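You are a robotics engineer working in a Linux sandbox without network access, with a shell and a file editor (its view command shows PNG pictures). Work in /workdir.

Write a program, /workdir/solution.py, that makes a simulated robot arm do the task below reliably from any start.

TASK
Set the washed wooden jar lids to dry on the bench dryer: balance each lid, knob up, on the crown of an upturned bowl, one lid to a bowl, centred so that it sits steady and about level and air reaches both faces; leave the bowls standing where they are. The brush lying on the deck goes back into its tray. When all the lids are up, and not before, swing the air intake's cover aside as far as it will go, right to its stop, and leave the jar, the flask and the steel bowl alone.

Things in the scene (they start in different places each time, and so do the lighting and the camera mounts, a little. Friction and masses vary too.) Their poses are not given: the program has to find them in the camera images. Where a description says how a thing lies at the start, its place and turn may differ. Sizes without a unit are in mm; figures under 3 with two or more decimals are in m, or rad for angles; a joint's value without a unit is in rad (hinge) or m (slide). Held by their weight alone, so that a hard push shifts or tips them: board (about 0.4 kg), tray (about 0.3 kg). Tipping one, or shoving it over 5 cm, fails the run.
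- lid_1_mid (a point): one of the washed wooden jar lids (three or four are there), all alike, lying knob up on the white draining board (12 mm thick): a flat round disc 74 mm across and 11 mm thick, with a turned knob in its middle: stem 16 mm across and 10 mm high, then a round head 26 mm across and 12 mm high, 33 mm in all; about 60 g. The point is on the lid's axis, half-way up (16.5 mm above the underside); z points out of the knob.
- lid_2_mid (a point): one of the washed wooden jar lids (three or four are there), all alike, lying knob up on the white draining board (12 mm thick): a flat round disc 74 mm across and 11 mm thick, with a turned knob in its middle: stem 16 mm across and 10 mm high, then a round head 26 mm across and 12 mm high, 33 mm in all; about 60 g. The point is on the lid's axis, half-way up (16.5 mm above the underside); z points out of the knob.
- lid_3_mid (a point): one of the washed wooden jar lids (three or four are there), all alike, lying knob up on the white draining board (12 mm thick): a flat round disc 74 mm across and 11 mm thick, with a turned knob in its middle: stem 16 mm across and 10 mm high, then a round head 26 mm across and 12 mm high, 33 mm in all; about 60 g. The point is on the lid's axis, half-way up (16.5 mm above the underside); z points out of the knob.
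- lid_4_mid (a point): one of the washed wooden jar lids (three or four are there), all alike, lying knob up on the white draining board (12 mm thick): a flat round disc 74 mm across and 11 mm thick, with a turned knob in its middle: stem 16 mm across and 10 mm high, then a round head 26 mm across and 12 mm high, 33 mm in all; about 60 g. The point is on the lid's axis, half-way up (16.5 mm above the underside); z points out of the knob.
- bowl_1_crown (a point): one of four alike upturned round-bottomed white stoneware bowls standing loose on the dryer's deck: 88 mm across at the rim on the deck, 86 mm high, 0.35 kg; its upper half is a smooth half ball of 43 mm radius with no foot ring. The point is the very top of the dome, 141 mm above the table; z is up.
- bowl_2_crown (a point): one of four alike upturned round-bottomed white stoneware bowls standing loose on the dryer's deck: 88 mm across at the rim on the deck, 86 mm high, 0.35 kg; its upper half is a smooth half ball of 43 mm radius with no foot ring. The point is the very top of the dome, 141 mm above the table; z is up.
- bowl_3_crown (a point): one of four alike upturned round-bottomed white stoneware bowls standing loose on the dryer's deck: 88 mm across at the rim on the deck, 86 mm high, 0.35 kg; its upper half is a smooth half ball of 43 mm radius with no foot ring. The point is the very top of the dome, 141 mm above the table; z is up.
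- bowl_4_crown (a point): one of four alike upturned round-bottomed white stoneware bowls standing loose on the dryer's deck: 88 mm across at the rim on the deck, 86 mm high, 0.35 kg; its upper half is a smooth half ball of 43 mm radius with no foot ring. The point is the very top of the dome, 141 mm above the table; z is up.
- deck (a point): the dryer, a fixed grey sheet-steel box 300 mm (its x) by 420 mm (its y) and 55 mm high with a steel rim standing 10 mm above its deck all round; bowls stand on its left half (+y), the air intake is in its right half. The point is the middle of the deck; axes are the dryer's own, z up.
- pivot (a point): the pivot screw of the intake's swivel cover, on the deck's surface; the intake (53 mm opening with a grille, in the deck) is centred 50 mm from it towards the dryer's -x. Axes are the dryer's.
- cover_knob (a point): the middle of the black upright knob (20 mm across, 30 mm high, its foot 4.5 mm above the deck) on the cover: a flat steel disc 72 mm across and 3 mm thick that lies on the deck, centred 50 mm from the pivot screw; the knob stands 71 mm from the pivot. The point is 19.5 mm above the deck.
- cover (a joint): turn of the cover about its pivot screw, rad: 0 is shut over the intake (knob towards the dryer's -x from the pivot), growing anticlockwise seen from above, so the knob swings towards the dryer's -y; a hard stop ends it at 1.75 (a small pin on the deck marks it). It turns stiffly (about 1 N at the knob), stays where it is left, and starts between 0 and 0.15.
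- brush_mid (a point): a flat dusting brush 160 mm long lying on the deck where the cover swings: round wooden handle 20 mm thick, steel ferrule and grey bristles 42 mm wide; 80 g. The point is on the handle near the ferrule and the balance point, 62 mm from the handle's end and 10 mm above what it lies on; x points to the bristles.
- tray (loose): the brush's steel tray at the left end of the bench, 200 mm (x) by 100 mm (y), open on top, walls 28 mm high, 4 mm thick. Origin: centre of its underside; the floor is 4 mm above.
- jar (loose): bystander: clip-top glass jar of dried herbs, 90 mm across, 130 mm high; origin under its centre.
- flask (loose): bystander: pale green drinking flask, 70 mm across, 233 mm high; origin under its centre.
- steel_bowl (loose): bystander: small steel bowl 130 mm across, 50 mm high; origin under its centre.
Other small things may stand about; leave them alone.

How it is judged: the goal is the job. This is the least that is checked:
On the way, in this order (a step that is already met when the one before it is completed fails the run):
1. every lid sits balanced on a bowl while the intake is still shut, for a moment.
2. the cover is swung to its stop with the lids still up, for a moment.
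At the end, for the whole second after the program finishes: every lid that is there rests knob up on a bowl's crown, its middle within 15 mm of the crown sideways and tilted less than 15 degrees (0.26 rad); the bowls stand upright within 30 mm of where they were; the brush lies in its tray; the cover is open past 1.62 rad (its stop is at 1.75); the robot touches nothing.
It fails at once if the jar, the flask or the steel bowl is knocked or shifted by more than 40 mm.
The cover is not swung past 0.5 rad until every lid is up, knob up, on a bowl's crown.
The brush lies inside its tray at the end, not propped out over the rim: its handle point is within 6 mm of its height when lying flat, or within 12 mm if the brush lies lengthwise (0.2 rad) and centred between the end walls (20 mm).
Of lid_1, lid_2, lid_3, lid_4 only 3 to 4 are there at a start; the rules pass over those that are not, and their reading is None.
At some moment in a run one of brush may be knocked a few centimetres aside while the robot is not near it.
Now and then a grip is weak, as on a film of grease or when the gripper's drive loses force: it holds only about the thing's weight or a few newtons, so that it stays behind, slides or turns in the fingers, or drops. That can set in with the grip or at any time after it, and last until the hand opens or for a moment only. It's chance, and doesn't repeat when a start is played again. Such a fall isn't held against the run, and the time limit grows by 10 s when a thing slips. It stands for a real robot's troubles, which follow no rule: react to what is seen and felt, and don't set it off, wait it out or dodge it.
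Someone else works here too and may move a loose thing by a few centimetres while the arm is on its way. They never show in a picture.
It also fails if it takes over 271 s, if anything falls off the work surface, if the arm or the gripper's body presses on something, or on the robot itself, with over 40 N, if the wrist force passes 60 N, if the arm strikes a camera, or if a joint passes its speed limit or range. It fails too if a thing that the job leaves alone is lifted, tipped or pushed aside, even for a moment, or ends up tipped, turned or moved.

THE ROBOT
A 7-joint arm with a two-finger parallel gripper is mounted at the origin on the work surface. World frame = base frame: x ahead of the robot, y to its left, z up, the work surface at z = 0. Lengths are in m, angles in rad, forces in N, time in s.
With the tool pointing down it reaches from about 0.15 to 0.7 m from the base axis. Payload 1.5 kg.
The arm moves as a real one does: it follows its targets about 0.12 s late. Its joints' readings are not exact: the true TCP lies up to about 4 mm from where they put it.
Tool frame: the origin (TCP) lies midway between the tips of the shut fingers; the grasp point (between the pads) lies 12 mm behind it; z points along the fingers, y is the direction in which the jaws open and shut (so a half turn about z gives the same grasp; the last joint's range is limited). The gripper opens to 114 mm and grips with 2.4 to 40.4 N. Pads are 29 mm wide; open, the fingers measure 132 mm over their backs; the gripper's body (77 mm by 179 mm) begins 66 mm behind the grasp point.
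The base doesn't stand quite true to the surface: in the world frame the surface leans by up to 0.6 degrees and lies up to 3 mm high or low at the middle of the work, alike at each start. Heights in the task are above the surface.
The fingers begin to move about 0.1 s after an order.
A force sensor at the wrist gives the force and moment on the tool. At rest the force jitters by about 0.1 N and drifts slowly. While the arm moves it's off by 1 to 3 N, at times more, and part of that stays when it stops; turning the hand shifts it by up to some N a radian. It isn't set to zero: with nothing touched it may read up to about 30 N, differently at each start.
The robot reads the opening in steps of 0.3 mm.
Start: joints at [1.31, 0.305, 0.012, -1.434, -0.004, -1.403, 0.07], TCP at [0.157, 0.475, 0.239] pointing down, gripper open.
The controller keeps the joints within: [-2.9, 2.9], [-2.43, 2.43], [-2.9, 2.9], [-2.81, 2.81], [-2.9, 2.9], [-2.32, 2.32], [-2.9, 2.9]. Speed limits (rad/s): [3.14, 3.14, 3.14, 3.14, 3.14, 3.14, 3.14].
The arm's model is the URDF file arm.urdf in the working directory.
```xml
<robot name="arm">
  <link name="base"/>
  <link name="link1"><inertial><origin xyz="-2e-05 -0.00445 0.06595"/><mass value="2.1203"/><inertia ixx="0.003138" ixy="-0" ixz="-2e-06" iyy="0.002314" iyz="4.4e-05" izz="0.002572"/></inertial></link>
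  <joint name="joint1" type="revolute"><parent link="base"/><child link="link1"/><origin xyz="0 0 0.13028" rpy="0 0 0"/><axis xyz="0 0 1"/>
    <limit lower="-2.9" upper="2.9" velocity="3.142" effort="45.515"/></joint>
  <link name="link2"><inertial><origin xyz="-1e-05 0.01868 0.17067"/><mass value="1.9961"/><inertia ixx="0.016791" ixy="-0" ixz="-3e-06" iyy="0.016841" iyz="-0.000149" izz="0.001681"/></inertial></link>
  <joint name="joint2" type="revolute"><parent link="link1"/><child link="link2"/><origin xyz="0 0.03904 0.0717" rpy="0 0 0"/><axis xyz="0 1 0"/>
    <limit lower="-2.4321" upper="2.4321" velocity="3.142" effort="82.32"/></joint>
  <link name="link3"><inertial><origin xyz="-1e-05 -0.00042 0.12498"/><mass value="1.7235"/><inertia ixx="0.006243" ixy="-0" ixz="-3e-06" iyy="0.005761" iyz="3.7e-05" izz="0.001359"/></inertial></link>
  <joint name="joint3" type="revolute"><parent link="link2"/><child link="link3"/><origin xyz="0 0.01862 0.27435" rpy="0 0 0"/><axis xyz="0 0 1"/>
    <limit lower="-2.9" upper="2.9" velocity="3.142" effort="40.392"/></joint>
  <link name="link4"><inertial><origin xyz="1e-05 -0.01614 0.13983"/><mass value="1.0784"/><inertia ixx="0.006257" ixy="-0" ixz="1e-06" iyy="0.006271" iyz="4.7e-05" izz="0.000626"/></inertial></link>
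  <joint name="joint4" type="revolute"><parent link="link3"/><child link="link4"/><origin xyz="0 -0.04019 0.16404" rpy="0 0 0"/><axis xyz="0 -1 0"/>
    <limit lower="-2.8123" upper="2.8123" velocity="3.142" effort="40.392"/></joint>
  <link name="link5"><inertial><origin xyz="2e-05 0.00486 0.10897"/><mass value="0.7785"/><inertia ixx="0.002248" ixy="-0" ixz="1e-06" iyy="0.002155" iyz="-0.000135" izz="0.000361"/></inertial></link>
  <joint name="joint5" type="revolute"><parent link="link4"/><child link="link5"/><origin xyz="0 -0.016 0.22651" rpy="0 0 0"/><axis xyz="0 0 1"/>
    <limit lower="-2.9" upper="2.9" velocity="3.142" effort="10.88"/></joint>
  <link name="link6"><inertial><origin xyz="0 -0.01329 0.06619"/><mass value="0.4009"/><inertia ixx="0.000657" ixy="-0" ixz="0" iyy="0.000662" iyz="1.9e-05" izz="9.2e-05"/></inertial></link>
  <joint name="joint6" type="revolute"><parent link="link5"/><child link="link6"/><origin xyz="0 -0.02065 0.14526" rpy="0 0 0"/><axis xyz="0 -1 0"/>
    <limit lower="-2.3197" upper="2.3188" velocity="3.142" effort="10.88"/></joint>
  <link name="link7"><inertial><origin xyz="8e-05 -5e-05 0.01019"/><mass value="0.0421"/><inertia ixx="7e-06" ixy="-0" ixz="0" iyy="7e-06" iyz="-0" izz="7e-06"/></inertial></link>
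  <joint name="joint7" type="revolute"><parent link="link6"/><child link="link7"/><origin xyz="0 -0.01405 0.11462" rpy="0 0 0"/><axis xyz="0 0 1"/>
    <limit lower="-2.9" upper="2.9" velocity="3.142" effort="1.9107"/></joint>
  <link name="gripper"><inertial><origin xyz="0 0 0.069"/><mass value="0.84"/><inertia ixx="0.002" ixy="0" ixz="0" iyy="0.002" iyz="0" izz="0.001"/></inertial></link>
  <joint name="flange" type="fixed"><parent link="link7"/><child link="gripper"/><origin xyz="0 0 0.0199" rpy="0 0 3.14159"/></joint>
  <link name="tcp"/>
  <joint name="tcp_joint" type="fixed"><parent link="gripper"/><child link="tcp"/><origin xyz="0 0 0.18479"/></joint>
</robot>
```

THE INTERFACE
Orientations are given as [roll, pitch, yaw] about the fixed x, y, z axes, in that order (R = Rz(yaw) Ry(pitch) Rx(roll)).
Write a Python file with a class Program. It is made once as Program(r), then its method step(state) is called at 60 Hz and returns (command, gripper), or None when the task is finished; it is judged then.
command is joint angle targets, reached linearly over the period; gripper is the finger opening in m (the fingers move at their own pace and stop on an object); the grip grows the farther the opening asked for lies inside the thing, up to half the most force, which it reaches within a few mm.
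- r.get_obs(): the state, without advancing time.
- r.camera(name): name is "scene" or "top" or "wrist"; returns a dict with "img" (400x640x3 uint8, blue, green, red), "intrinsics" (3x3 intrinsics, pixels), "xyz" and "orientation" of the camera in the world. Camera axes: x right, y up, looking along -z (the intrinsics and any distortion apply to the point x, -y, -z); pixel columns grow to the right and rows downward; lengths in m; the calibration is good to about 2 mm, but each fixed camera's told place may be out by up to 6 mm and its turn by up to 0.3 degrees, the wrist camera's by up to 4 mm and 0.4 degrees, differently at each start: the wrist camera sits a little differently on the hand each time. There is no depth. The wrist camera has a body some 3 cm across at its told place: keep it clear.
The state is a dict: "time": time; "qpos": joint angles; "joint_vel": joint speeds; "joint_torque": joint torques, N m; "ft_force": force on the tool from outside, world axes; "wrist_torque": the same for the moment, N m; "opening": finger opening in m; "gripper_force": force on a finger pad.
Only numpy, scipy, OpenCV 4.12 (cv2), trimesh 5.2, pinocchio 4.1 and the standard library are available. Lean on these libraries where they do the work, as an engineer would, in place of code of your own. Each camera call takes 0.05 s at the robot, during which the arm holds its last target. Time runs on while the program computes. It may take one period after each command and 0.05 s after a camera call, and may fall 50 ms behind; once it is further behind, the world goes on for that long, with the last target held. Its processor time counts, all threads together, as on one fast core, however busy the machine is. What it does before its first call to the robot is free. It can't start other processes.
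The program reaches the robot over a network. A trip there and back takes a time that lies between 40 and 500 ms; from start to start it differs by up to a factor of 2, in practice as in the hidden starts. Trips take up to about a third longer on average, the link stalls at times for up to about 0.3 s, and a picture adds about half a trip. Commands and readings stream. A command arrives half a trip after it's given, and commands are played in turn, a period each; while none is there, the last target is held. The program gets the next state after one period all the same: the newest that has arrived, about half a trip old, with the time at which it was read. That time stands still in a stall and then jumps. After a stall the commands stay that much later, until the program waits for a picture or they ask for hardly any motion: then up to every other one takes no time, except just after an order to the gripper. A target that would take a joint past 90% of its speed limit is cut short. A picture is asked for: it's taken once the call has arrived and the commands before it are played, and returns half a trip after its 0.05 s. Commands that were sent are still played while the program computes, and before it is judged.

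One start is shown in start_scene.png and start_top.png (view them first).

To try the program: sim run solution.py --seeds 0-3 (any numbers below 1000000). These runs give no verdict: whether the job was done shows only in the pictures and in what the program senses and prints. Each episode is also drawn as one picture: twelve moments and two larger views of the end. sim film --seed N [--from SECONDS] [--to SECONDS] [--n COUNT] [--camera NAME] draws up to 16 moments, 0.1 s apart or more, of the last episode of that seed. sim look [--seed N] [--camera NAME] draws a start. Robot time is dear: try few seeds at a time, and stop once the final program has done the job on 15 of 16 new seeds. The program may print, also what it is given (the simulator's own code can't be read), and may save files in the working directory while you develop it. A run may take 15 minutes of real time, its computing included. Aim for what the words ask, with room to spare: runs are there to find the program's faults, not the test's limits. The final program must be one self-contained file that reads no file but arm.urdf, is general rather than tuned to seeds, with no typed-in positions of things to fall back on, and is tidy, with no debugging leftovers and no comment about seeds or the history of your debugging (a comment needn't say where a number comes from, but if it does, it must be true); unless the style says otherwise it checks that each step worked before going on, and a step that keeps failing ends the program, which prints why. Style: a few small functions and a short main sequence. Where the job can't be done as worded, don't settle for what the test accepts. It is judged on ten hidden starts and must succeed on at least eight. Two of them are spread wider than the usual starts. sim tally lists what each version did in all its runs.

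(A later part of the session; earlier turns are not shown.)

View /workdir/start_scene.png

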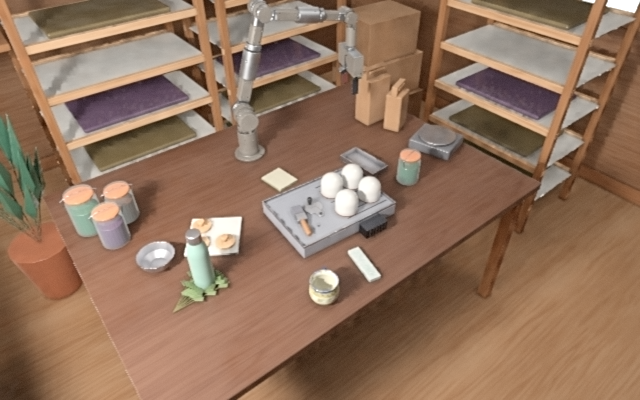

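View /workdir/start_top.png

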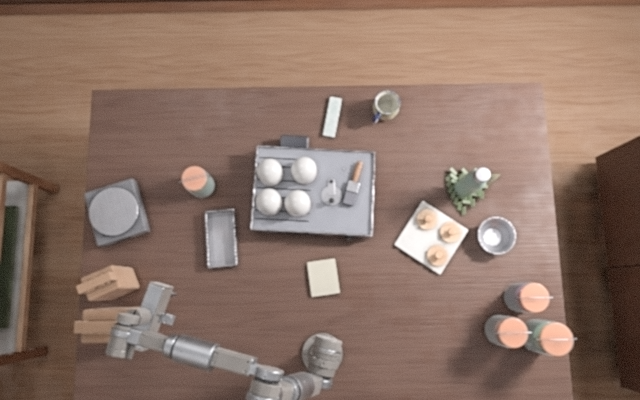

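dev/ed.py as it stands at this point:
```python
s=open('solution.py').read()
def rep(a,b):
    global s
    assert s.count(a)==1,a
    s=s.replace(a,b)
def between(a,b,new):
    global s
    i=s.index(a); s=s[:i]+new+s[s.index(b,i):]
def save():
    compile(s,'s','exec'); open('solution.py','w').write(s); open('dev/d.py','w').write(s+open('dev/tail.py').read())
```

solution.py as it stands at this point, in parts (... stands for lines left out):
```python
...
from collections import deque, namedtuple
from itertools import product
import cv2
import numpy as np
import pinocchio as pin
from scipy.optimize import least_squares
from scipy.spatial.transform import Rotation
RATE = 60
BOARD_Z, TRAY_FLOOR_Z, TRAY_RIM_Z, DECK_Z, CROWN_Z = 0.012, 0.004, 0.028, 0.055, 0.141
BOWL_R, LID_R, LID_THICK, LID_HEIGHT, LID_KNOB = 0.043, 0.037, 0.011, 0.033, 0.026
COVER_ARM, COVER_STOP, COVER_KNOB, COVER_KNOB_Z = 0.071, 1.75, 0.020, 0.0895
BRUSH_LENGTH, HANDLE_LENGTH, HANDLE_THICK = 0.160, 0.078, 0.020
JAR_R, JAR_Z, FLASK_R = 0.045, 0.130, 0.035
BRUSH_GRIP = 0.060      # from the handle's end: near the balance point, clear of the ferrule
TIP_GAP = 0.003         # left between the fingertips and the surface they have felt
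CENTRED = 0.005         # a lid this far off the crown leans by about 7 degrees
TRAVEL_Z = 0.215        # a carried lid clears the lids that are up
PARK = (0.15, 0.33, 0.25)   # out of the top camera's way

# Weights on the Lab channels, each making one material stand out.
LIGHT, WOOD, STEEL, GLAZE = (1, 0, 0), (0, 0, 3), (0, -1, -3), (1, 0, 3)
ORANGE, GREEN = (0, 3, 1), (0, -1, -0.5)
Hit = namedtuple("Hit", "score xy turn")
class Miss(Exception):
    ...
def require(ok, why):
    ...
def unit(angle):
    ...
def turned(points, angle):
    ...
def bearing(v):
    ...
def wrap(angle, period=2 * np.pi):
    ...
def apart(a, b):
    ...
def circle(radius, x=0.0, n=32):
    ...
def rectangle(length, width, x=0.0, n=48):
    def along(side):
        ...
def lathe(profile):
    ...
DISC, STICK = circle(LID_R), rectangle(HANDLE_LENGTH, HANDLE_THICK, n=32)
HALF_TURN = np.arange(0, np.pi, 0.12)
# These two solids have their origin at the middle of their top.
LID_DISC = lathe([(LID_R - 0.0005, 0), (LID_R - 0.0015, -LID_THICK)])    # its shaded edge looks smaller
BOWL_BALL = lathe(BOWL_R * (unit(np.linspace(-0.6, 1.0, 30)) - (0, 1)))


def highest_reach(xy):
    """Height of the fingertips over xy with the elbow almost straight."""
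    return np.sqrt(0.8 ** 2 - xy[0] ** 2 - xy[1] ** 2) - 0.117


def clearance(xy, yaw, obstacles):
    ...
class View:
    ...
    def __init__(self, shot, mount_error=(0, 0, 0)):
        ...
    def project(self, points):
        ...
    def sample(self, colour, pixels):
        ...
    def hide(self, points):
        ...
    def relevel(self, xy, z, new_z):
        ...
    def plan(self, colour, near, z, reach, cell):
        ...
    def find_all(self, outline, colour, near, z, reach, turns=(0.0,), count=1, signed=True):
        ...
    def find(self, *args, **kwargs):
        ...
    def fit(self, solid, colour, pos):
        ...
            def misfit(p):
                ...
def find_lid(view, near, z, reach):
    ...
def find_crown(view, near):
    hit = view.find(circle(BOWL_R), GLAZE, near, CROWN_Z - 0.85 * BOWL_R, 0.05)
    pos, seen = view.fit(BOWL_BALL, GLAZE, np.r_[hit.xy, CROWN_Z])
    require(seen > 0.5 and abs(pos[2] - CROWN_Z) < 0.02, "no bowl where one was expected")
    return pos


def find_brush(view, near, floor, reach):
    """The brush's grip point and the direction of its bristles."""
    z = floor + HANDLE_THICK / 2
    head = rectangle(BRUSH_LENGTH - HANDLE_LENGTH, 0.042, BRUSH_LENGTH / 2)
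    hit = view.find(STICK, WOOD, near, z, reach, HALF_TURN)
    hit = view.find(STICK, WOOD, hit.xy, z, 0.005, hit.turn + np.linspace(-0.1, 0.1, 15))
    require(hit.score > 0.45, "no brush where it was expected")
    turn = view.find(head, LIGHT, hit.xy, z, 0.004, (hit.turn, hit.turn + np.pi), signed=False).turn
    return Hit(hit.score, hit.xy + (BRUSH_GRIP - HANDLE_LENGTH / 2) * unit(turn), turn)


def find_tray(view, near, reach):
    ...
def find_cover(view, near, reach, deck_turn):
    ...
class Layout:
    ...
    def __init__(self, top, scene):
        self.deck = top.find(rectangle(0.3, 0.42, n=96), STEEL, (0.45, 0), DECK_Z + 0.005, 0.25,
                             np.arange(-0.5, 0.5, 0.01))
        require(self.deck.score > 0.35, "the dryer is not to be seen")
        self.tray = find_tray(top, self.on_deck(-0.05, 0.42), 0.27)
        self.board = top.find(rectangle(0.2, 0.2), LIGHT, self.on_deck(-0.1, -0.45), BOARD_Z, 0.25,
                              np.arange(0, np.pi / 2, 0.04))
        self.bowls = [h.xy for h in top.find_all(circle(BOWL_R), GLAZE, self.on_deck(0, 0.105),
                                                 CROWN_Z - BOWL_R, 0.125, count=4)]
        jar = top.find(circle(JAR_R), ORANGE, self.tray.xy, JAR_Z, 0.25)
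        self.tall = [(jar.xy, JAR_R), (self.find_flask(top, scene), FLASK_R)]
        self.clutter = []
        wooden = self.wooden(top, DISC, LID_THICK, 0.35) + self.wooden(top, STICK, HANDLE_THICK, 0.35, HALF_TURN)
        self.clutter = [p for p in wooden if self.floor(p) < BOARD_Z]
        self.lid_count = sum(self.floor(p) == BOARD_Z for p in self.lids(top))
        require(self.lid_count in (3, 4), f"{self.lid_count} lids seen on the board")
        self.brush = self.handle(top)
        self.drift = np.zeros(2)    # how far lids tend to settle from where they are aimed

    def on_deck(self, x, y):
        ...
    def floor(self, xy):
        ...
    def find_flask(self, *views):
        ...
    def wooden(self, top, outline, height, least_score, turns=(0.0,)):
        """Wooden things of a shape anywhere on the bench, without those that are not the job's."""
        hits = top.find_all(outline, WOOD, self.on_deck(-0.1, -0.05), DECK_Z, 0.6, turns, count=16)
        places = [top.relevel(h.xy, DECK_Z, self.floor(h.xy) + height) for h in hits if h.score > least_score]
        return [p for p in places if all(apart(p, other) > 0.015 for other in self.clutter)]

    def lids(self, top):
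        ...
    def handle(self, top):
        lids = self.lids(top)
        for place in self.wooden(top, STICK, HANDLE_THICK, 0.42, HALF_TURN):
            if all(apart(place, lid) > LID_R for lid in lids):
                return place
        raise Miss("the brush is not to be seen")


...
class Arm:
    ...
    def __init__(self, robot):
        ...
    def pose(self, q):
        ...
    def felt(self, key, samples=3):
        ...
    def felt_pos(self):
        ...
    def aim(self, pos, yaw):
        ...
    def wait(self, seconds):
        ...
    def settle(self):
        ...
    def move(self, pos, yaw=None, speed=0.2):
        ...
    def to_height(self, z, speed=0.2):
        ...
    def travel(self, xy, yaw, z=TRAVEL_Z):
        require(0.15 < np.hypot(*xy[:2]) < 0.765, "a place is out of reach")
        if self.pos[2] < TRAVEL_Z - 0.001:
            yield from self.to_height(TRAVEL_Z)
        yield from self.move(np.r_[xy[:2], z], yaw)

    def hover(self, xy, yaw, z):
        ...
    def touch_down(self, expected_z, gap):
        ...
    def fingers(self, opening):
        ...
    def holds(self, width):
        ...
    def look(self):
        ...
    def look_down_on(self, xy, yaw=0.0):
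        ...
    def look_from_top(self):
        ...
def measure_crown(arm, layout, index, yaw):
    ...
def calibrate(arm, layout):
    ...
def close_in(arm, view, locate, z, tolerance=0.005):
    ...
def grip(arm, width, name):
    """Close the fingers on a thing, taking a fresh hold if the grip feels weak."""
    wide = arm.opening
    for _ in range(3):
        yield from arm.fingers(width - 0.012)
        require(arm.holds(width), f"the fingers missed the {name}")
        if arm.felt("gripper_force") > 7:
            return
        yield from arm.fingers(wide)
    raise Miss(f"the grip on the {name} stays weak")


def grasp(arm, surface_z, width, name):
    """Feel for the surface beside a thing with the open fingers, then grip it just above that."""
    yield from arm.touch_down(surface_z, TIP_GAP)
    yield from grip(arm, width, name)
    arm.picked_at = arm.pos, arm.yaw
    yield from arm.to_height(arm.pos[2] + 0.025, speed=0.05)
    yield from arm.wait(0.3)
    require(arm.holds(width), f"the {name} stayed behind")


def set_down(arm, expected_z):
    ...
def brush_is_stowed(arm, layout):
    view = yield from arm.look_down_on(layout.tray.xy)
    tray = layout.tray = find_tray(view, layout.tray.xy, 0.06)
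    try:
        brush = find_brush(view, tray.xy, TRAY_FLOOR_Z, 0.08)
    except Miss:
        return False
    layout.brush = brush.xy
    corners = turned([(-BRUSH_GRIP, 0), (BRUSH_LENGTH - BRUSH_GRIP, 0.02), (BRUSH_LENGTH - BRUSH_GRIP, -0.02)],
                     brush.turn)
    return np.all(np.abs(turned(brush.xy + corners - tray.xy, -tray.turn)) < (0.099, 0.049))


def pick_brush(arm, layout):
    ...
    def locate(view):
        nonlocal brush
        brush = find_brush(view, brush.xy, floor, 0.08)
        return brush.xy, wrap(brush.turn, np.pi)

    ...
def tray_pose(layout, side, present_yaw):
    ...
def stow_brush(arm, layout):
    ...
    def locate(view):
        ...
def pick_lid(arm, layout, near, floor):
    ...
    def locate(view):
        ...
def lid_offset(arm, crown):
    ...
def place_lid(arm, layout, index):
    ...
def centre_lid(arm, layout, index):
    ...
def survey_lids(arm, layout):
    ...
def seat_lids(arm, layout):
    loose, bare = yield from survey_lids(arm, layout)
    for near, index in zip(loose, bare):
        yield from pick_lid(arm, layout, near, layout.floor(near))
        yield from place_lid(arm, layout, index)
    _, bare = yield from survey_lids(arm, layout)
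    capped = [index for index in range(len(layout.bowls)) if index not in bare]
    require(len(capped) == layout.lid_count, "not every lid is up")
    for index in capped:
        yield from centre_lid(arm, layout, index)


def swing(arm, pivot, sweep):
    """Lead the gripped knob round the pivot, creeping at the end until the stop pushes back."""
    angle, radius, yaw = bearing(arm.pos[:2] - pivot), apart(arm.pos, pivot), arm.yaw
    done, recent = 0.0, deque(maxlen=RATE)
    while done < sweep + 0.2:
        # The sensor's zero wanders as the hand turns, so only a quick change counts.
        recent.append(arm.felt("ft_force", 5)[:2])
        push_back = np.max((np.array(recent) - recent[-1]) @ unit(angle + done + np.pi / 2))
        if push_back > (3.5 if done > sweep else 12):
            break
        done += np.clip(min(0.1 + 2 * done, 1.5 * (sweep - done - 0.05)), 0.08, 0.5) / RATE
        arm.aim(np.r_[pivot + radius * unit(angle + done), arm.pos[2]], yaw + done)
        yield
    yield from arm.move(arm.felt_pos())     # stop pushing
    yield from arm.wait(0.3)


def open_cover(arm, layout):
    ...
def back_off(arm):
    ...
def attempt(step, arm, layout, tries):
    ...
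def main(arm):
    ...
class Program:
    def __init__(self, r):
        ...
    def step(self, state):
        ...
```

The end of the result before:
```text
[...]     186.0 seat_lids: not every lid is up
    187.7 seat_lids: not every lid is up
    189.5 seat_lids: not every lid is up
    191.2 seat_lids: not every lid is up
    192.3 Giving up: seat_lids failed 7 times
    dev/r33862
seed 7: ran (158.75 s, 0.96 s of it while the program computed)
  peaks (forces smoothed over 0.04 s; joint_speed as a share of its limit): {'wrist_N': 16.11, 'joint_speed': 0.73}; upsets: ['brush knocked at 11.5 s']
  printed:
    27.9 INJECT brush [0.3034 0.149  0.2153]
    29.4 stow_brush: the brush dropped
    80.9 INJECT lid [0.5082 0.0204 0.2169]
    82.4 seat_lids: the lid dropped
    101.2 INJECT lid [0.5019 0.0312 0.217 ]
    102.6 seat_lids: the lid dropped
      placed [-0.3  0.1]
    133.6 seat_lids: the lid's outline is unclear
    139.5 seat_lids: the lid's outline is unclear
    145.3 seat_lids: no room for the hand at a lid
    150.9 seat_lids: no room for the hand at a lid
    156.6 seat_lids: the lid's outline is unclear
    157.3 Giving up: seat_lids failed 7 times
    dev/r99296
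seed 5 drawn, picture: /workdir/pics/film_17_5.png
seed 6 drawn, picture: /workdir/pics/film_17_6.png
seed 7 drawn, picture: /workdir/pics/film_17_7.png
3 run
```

```bash
cd /workdir; for f in r60913 r33862 r99296; do echo $f; grep -E "lids V|handle|PRINT" dev/$f.txt|cut -c1-150; done; tail -32 dev/r99296.txt | grep fit; python3 - <<'E'
import pickle,cv2,numpy as np
def S(f): return [s[1] for s in pickle.load(open(f'dev/{f}.pkl','rb'))['shots']]
def crop(s): return cv2.resize(s['img'][130:330,170:490],None,fx=2,fy=2,interpolation=cv2.INTER_CUBIC)
a,b,c=S('r60913'),S('r33862'),S('r99296')
top=lambda x:[s for s in x if s['xyz'][2]>1.5]; w=lambda x:[s['img'] for s in x if s['xyz'][2]<1]
im=[crop(top(a)[1]),w(a)[5],crop(top(c)[1]),crop(top(b)[3]),crop(top(b)[-1]),w(b)[-2],crop(top(c)[-1]),w(c)[-1],w(c)[-2]]
cv2.imwrite('dev/m0.png',np.vstack([np.hstack(im[i:i+3]) for i in range(0,9,3)]))
E
```

View /workdir/dev/m0.png

```text
r60913
0.0 lids V0 ([ 365.  -264.9] [ 336.4 -356.4] [ 425. -385.])
0.0 lids V0 ([ 365.  -264.9] [ 336.4 -356.4] [ 425. -385.])
0.0 handle V0 [455.    0.4]
28.8 PRINT INJECT brush [329.6  83.6 215.3]
30.3 PRINT stow_brush: the brush dropped
34.8 lids V9 ([ 365.  -264.9] [ 425. -385.] [ 336.4 -356.4])
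34.8 handle V9 [711.8 465. ]
34.8 PRINT stow_brush: a place is out of reach
38.8 lids V11 ([ 365.  -264.9] [ 425. -385.] [ 336.4 -356.4])
38.8 PRINT stow_brush: the brush is not to be seen
42.8 lids V13 ([ 365.  -264.9] [ 336.4 -356.4] [ 425. -385.])
42.8 PRINT stow_brush: the brush is not to be seen
46.7 lids V15 ([ 365.  -264.9] [ 425. -385.] [ 336.4 -356.4])
46.7 handle V15 [711.8 462.1]
46.7 PRINT stow_brush: a place is out of reach
47.9 PRINT Giving up: stow_brush failed 5 times
r33862
0.0 lids V0 ([ 514.3 -273.3] [ 421.6 -276.1] [ 522.7 -371.5] [ 421.6 -374.4])
0.0 lids V0 ([ 514.3 -273.3] [ 421.6 -276.1] [ 522.7 -371.5] [ 421.6 -374.4])
0.0 handle V0 [ 619.8 -126.8]
25.5 PRINT INJECT brush [596.1 -98.7 137.4]
30.2 PRINT stow_brush: the brush dropped
35.4 lids V9 ([ 421.6 -276.1] [ 514.3 -273.3] [ 522.7 -371.5] [ 421.6 -374.4])
35.4 handle V9 [617.1 -91.3]
67.7 lids V15 ([ 421.6 -276.1] [ 514.3 -273.3] [ 522.7 -371.5] [ 421.6 -374.4])
83.3 PRINT INJECT lid [492.2   5.4 216.9]
84.7 PRINT seat_lids: the lid dropped
87.7 lids V19 ([ 514.3 -273.3] [ 522.7 -371.5] [ 421.6 -374.4] [561.6 149.5])
101.9 PRINT INJECT lid [ 511.1 -269.1  106.6]
105.0 PRINT seat_lids: the lid dropped
108.0 lids V23 ([ 522.7 -371.5] [ 421.6 -374.4] [ 542.4 -256.4] [558.9 144.1])
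183.0 PRINT seat_lids: no lid where one was expected
185.6 lids V37 ([646.6  53.6] [638.4 182.4] [509.6 185.2])
186.0 lids V38 ([646.6  53.6] [635.7 182.4] [509.6 185.2])
186.0 PRINT seat_lids: not every lid is up
187.5 lids V39 ([646.6  53.6] [638.4 182.4] [509.6 185.2])
187.7 lids V40 ([646.6  53.6] [635.7 182.4] [509.6 185.2])
187.7 PRINT seat_lids: not every lid is up
189.2 lids V41 ([646.6  53.6] [635.7 182.4] [509.6 185.2])
189.5 lids V42 ([646.6  53.6] [638.4 182.4] [509.6 185.2])
189.5 PRINT seat_lids: not every lid is up
191.0 lids V43 ([646.6  53.6] [638.4 182.4] [509.6 185.2])
191.2 lids V44 ([646.6  53.6] [638.4 182.4] [509.6 185.2])
191.2 PRINT seat_lids: not every lid is up
192.3 PRINT Giving up: seat_lids failed 7 times
r99296
0.0 lids V0 ([ 444.2 -265. ] [ 441.4 -358.1] [ 531.7 -369.4])
0.0 lids V0 ([ 444.2 -265. ] [ 441.4 -358.1] [ 531.7 -369.4])
0.0 handle V0 [483.6 -93.5]
27.9 PRINT INJECT brush [303.4 149.  215.3]
29.4 PRINT stow_brush: the brush dropped
34.1 lids V9 ([ 444.2 -265. ] [ 441.4 -358.1] [ 531.7 -369.4])
34.1 handle V9 [170.4 269.1]
64.4 lids V15 ([ 441.4 -358.1] [ 444.2 -265. ] [ 531.7 -369.4])
80.9 PRINT INJECT lid [508.2  20.4 216.9]
82.4 PRINT seat_lids: the lid dropped
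85.5 lids V19 ([ 444.2 -265. ] [581.5 151.5] [ 531.7 -369.4])
101.2 PRINT INJECT lid [501.9  31.2 217. ]
102.6 PRINT seat_lids: the lid dropped
105.6 lids V23 ([ 531.7 -369.4] [592.6 143.2] [598.1  24.7])
133.6 PRINT seat_lids: the lid's outline is unclear
136.4 lids V29 ([644.9 217.6] [592.6 143.2] [598.1  24.7])
139.5 PRINT seat_lids: the lid's outline is unclear
142.4 lids V31 ([592.6 143.2] [644.9 217.6] [598.1  24.7])
145.3 PRINT seat_lids: no room for the hand at a lid
148.1 lids V33 ([644.9 217.6] [592.6 143.2] [598.1  24.7])
150.9 PRINT seat_lids: no room for the hand at a lid
153.7 lids V35 ([592.6 143.2] [644.9 217.6] [598.1  24.7])
156.6 PRINT seat_lids: the lid's outline is unclear
157.3 PRINT Giving up: seat_lids failed 7 times
124.9 fit V26 ([549.5 219.4 215.4] 0.5761)
132.3 fit V27 ([619.6 208.1 152.7] 0.8000)
133.6 fit V28 ([585.6 145.6  58. ] 0.3000)
139.5 fit V30 ([584.4 145.8  65.1] 0.2778)
145.3 fit V32 ([583.8 144.7  60.1] 0.3667)
150.9 fit V34 ([583.5 146.   57.3] 0.3889)
156.6 fit V36 ([586.8 145.8  60.8] 0.2778)
```

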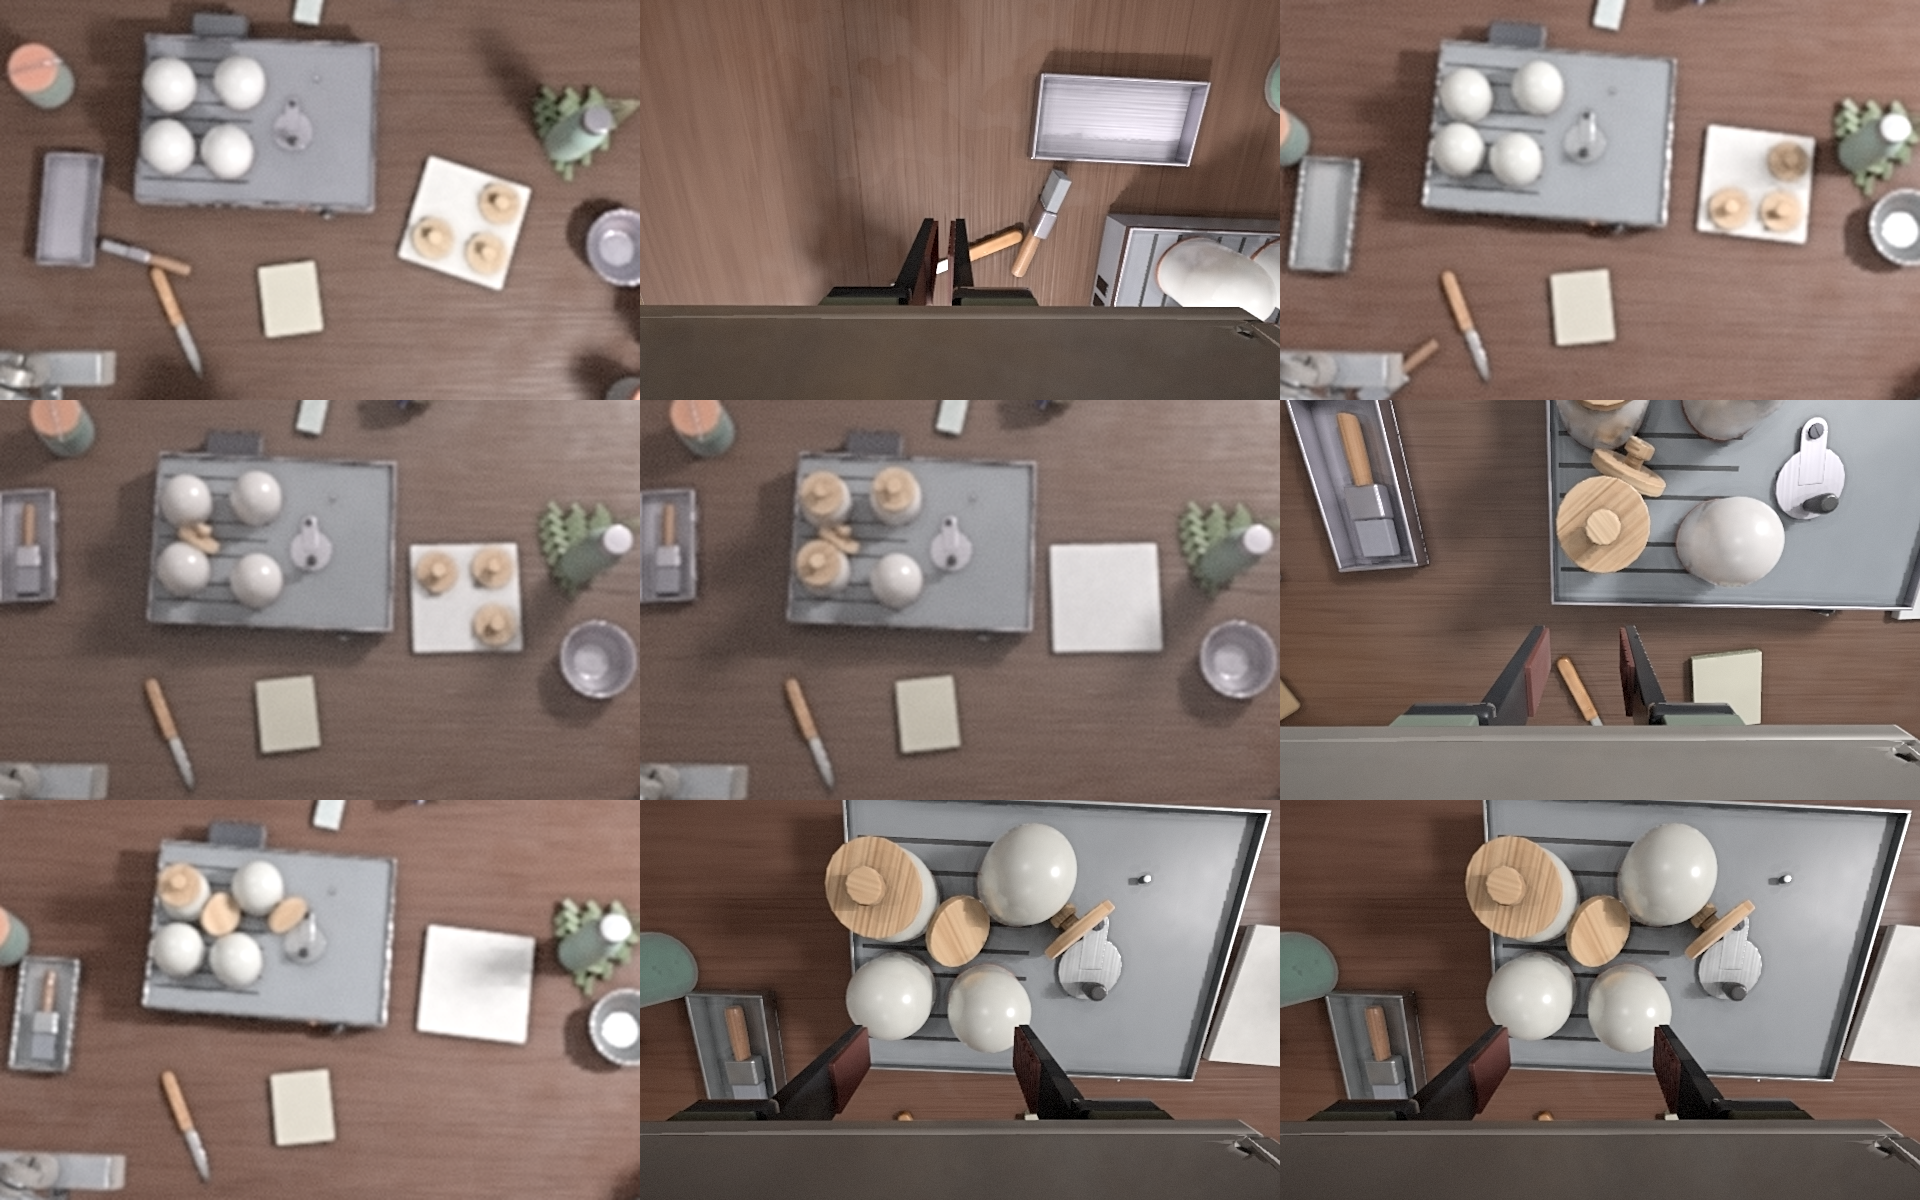

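```bash
cd /workdir; PYTHONPATH=dev python3 - <<'E'
from ed import *
rep('''    hit = view.find(STICK, WOOD, near, z, reach, HALF_TURN)
''','''    hit = max(view.find_all(STICK, WOOD, near, z, reach, HALF_TURN, count=2),
              key=lambda h: h.score - 2 * apart(h.xy, near))
''')
rep('''    layout.brush = brush.xy
''','''    if layout.floor(brush.xy) == TRAY_FLOOR_Z:
        layout.brush = brush.xy
''')
rep("< (0.099, 0.049)","< (0.1, 0.05)")
rep('''    yield from arm.wait(0.3)
    require(arm.holds(width), f"the {name} stayed behind")
''','''    yield from arm.wait(0.3)
    require(arm.holds(width), f"the {name} stayed behind")
    yield from arm.to_height(TRAVEL_Z, speed=0.14)
    require(arm.holds(width) and arm.felt("gripper_force") > FIRM_GRIP, f"the {name} is slipping")
''')
rep('felt("gripper_force") > 7:','felt("gripper_force") > FIRM_GRIP:')
rep("CENTRED = 0.005 ","FIRM_GRIP = 7.0         # least force on a pad\nCENTRED = 0.005 ")
rep("in zip(loose, bare):","in zip(loose, bare[-len(loose):]):")
rep("top.find_all(outline, WOOD, self.on_deck(-0.1, -0.05), DECK_Z, 0.6, turns, count=16)","top.find_all(outline, WOOD, self.on_deck(-0.1, -0.05), DECK_Z, 0.6, turns, count=30)")
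rep("self.wooden(top, DISC, LID_THICK, 0.35) + self.wooden(top, STICK, HANDLE_THICK, 0.35, HALF_TURN)","self.wooden(top, DISC, LID_THICK, 0.4) + self.wooden(top, STICK, HANDLE_THICK, 0.25, HALF_TURN)")
between("        lids = self.lids(top)\n","                return place",'''        others = self.tall + [(lid, 0) for lid in self.lids(top)]
        for place in self.wooden(top, STICK, HANDLE_THICK, 0.3, HALF_TURN):
            if all(apart(place, centre) > 2 * radius + LID_R for centre, radius in others):
''')
between("        others = self.tall +","                return place",'''        others = self.lids(top) + [top.relevel(self.tall[0][0], JAR_Z, HANDLE_THICK)]
        for place in self.wooden(top, STICK, HANDLE_THICK, 0.3, HALF_TURN):
            if within_reach(place) and all(apart(place, other) > JAR_R for other in others):
''')
rep('require(0.15 < np.hypot(*xy[:2]) < 0.765, ','require(within_reach(xy), ')
rep('''def highest_reach(''','''def within_reach(xy):
    return 0.15 < np.hypot(xy[0], xy[1]) < 0.765


def highest_reach(''')
rep('''        jar = top.find(circle(JAR_R), ORANGE, self.tray.xy, JAR_Z, 0.25)
        self.tall = [(jar.xy, JAR_R)''','''        self.jar = top.find(circle(JAR_R), ORANGE, self.tray.xy, JAR_Z, 0.3).xy
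        self.tall = [(self.jar, JAR_R)''')
rep("self.tall[0][0]","self.jar")
save()
E
cat > dev/t3.py <<'E'
import sys,pickle,glob,re; sys.path.insert(0,'.')
from solution import *
np.set_printoptions(precision=3,suppress=True,linewidth=200,legacy='1.25')
for f in sorted(glob.glob('dev/r*.pkl')):
    L=pickle.load(open(f,'rb')); V=[View(s,m) for t,s,m in L['shots']]; lay=Layout(V[0],V[1]); tops=[v for v in V if v.eye[2]>1.5]
    log=np.array(L['log']); weak=(log[:,11]>log[:,13]+.008)&(log[:,12]>.3)&(log[:,12]<7)&(log[:,11]<.027)
    print(f,lay.brush,len(lay.clutter),lay.jar,lay.tall[1][0],'weak',np.unique(log[weak,0].round()) if weak.sum()>20 else '')
    if f[4:10] in('r60913','r99296','r33862'):
        print('  ',lay.handle(tops[1]),[lay.wooden(tops[1],STICK,.02,t,HALF_TURN) for t in (.4,.3)])
        if '60913' in f: w=[v for v in V if v.eye[2]<1][5]; print(find_brush(w,lay.handle(tops[1]),0,.08))
E
python3 dev/t3.py
```

```text
dev/r08785.pkl [ 0.507 -0.088] 16 [0.628 0.416] [ 0.556 -0.526] weak 
dev/r29769.pkl [ 0.537 -0.101] 18 [0.61  0.456] [ 0.528 -0.514] weak 
dev/r33862.pkl [ 0.62  -0.127] 15 [0.761 0.399] [ 0.547 -0.535] weak 
   [ 0.617 -0.091] [[array([ 0.617, -0.091])], [array([ 0.617, -0.091]), array([ 0.426, -0.373]), array([ 0.529, -0.367]), array([ 0.412, -0.289]), array([ 0.524, -0.272]), array([0.118, 0.463])]]
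dev/r36244.pkl [ 0.496 -0.071] 20 [0.647 0.47 ] [ 0.559 -0.495] weak 
dev/r60913.pkl [0.455 0.   ] 18 [0.656 0.435] [ 0.53  -0.512] weak 
   [0.317 0.199] [[array([0.712, 0.465])], [array([0.712, 0.465]), array([0.317, 0.199]), array([ 0.364, -0.275]), array([ 0.418, -0.389]), array([0.09 , 0.359]), array([-0.027,  0.09 ]), array([ 0.33, -0.36])]]
Hit(score=0.77455103, xy=array([0.258, 0.21 ]), turn=3.5930212250183646)
dev/r64732.pkl [ 0.499 -0.143] 22 [0.652 0.452] [ 0.553 -0.539] weak 
dev/r70796.pkl [ 0.471 -0.117] 17 [0.673 0.503] [ 0.556 -0.525] weak [22. 58. 59. 79.]
dev/r71183.pkl [ 0.498 -0.125] 27 [0.605 0.39 ] [ 0.54 -0.54] weak 
dev/r99296.pkl [ 0.484 -0.093] 17 [0.546 0.544] [ 0.545 -0.503] weak 
   [0.17  0.269] [[array([0.17 , 0.269]), array([0.086, 0.368])], [array([0.17 , 0.269]), array([0.086, 0.368]), array([ 0.44 , -0.359]), array([0.105, 0.416]), array([ 0.527, -0.371]), array([0.08 , 0.317]), array([0.122, 0.603])]]
```

```bash
cd /workdir; PYTHONPATH=dev python3 - <<'E'
from ed import *
rep('''def find_brush(view, near, floor, reach):
    """The brush's grip point and the direction of its bristles."""''','''def find_brush(view, near, floor, clutter):
    """The brush's grip point and the direction of its bristles; clutter is not taken for it."""''')
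rep('''    hit = max(view.find_all(STICK, WOOD, near, z, reach, HALF_TURN, count=2),
              key=lambda h: h.score - 2 * apart(h.xy, near))
''','''    hits = [h for h in view.find_all(STICK, WOOD, near, z, 0.08, HALF_TURN, count=4)
            if floor > 0 or all(apart(h.xy, other) > 0.03 for other in clutter)]
    require(hits, "no brush where it was expected")
    hit = max(hits, key=lambda h: h.score - 2 * apart(h.xy, near))
''')
rep("TRAY_FLOOR_Z, 0.08)","TRAY_FLOOR_Z, layout.clutter)")
rep("brush.xy, floor, 0.08)","brush.xy, floor, layout.clutter)")
save()
E
sed -i 's/,0,.08))/,0,lay.clutter))/' dev/t3.py; python3 dev/t3.py | grep -A2 60913 | tail -1; sim run dev/d.py --seeds 9-14
```

```text
Hit(score=0.45748428, xy=array([0.325, 0.214]), turn=1.2)
seed 9: ran (176.93 s, 1.11 s of it while the program computed)
  peaks (forces smoothed over 0.04 s; joint_speed as a share of its limit): {'wrist_N': 11.97, 'joint_speed': 0.6}; upsets: ['tray was moved 22 mm at 31.0 s', 'brush knocked at 41.7 s']
  printed:
      placed [1.9 0.3]
      placed [ 0.2 -0.3]
      placed [ 0.3 -0.1]
      placed [ 0.1 -0.5]
    175.4 Done.
    dev/r90021
seed 10: ran (147.4 s, 1.03 s of it while the program computed)
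  peaks (forces smoothed over 0.04 s; joint_speed as a share of its limit): {'wrist_N': 9.18, 'joint_speed': 0.6}; upsets: ['brush knocked at 46.2 s']
  printed:
      placed [0.9 0.6]
      placed [-0.7 -0. ]
      placed [-0.9  0.5]
    145.8 Done.
    dev/r43463
seed 11: ran (153.69 s, 1.02 s of it while the program computed)
  peaks (forces smoothed over 0.04 s; joint_speed as a share of its limit): {'wrist_N': 12.92, 'joint_speed': 0.62}; upsets: ['brush knocked at 38.8 s']
  printed:
      placed [-0.4 -0.4]
      placed [-0.3  0.7]
      placed [0.8 0.3]
    152.1 Done.
    dev/r84956
seed 12: ran (174.89 s, 1.06 s of it while the program computed)
  peaks (forces smoothed over 0.04 s; joint_speed as a share of its limit): {'wrist_N': 12.3, 'joint_speed': 0.59}; upsets: ['brush knocked at 9.4 s']
  printed:
      placed [0.2 0.8]
      placed [ 0.4 -0.4]
      placed [-0.6  0.2]
      placed [1.4 0.5]
    173.3 Done.
    dev/r83613
seed 13: ran (175.87 s, 1.01 s of it while the program computed)
  peaks (forces smoothed over 0.04 s; joint_speed as a share of its limit): {'wrist_N': 11.44, 'joint_speed': 0.6}; upsets: ['tray was moved 32 mm at 2.5 s', 'brush knocked at 47.6 s']
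  printed:
      placed [-0.7 -1.5]
      placed [1.1 0.5]
      placed [1.  0.5]
      placed [ 1.8 -0.1]
    174.3 Done.
    dev/r63706
seed 14: ran (179.0 s, 1.07 s of it while the program computed)
  peaks (forces smoothed over 0.04 s; joint_speed as a share of its limit): {'wrist_N': 12.07, 'joint_speed': 0.74}; upsets: ['brush knocked at 39.5 s']
  printed:
      placed [1.2 0.7]
      placed [ 1.5 -1.3]
      placed [-0.4  1.2]
      placed [ 0.1 -0.1]
    177.4 Done.
    dev/r29359
seed 9 drawn, picture: /workdir/pics/film_23_9.png
seed 10 drawn, picture: /workdir/pics/film_23_10.png
seed 11 drawn, picture: /workdir/pics/film_23_11.png
seed 12 drawn, picture: /workdir/pics/film_23_12.png
seed 13 drawn, picture: /workdir/pics/film_23_13.png
seed 14 drawn, picture: /workdir/pics/film_23_14.png
6 run
```

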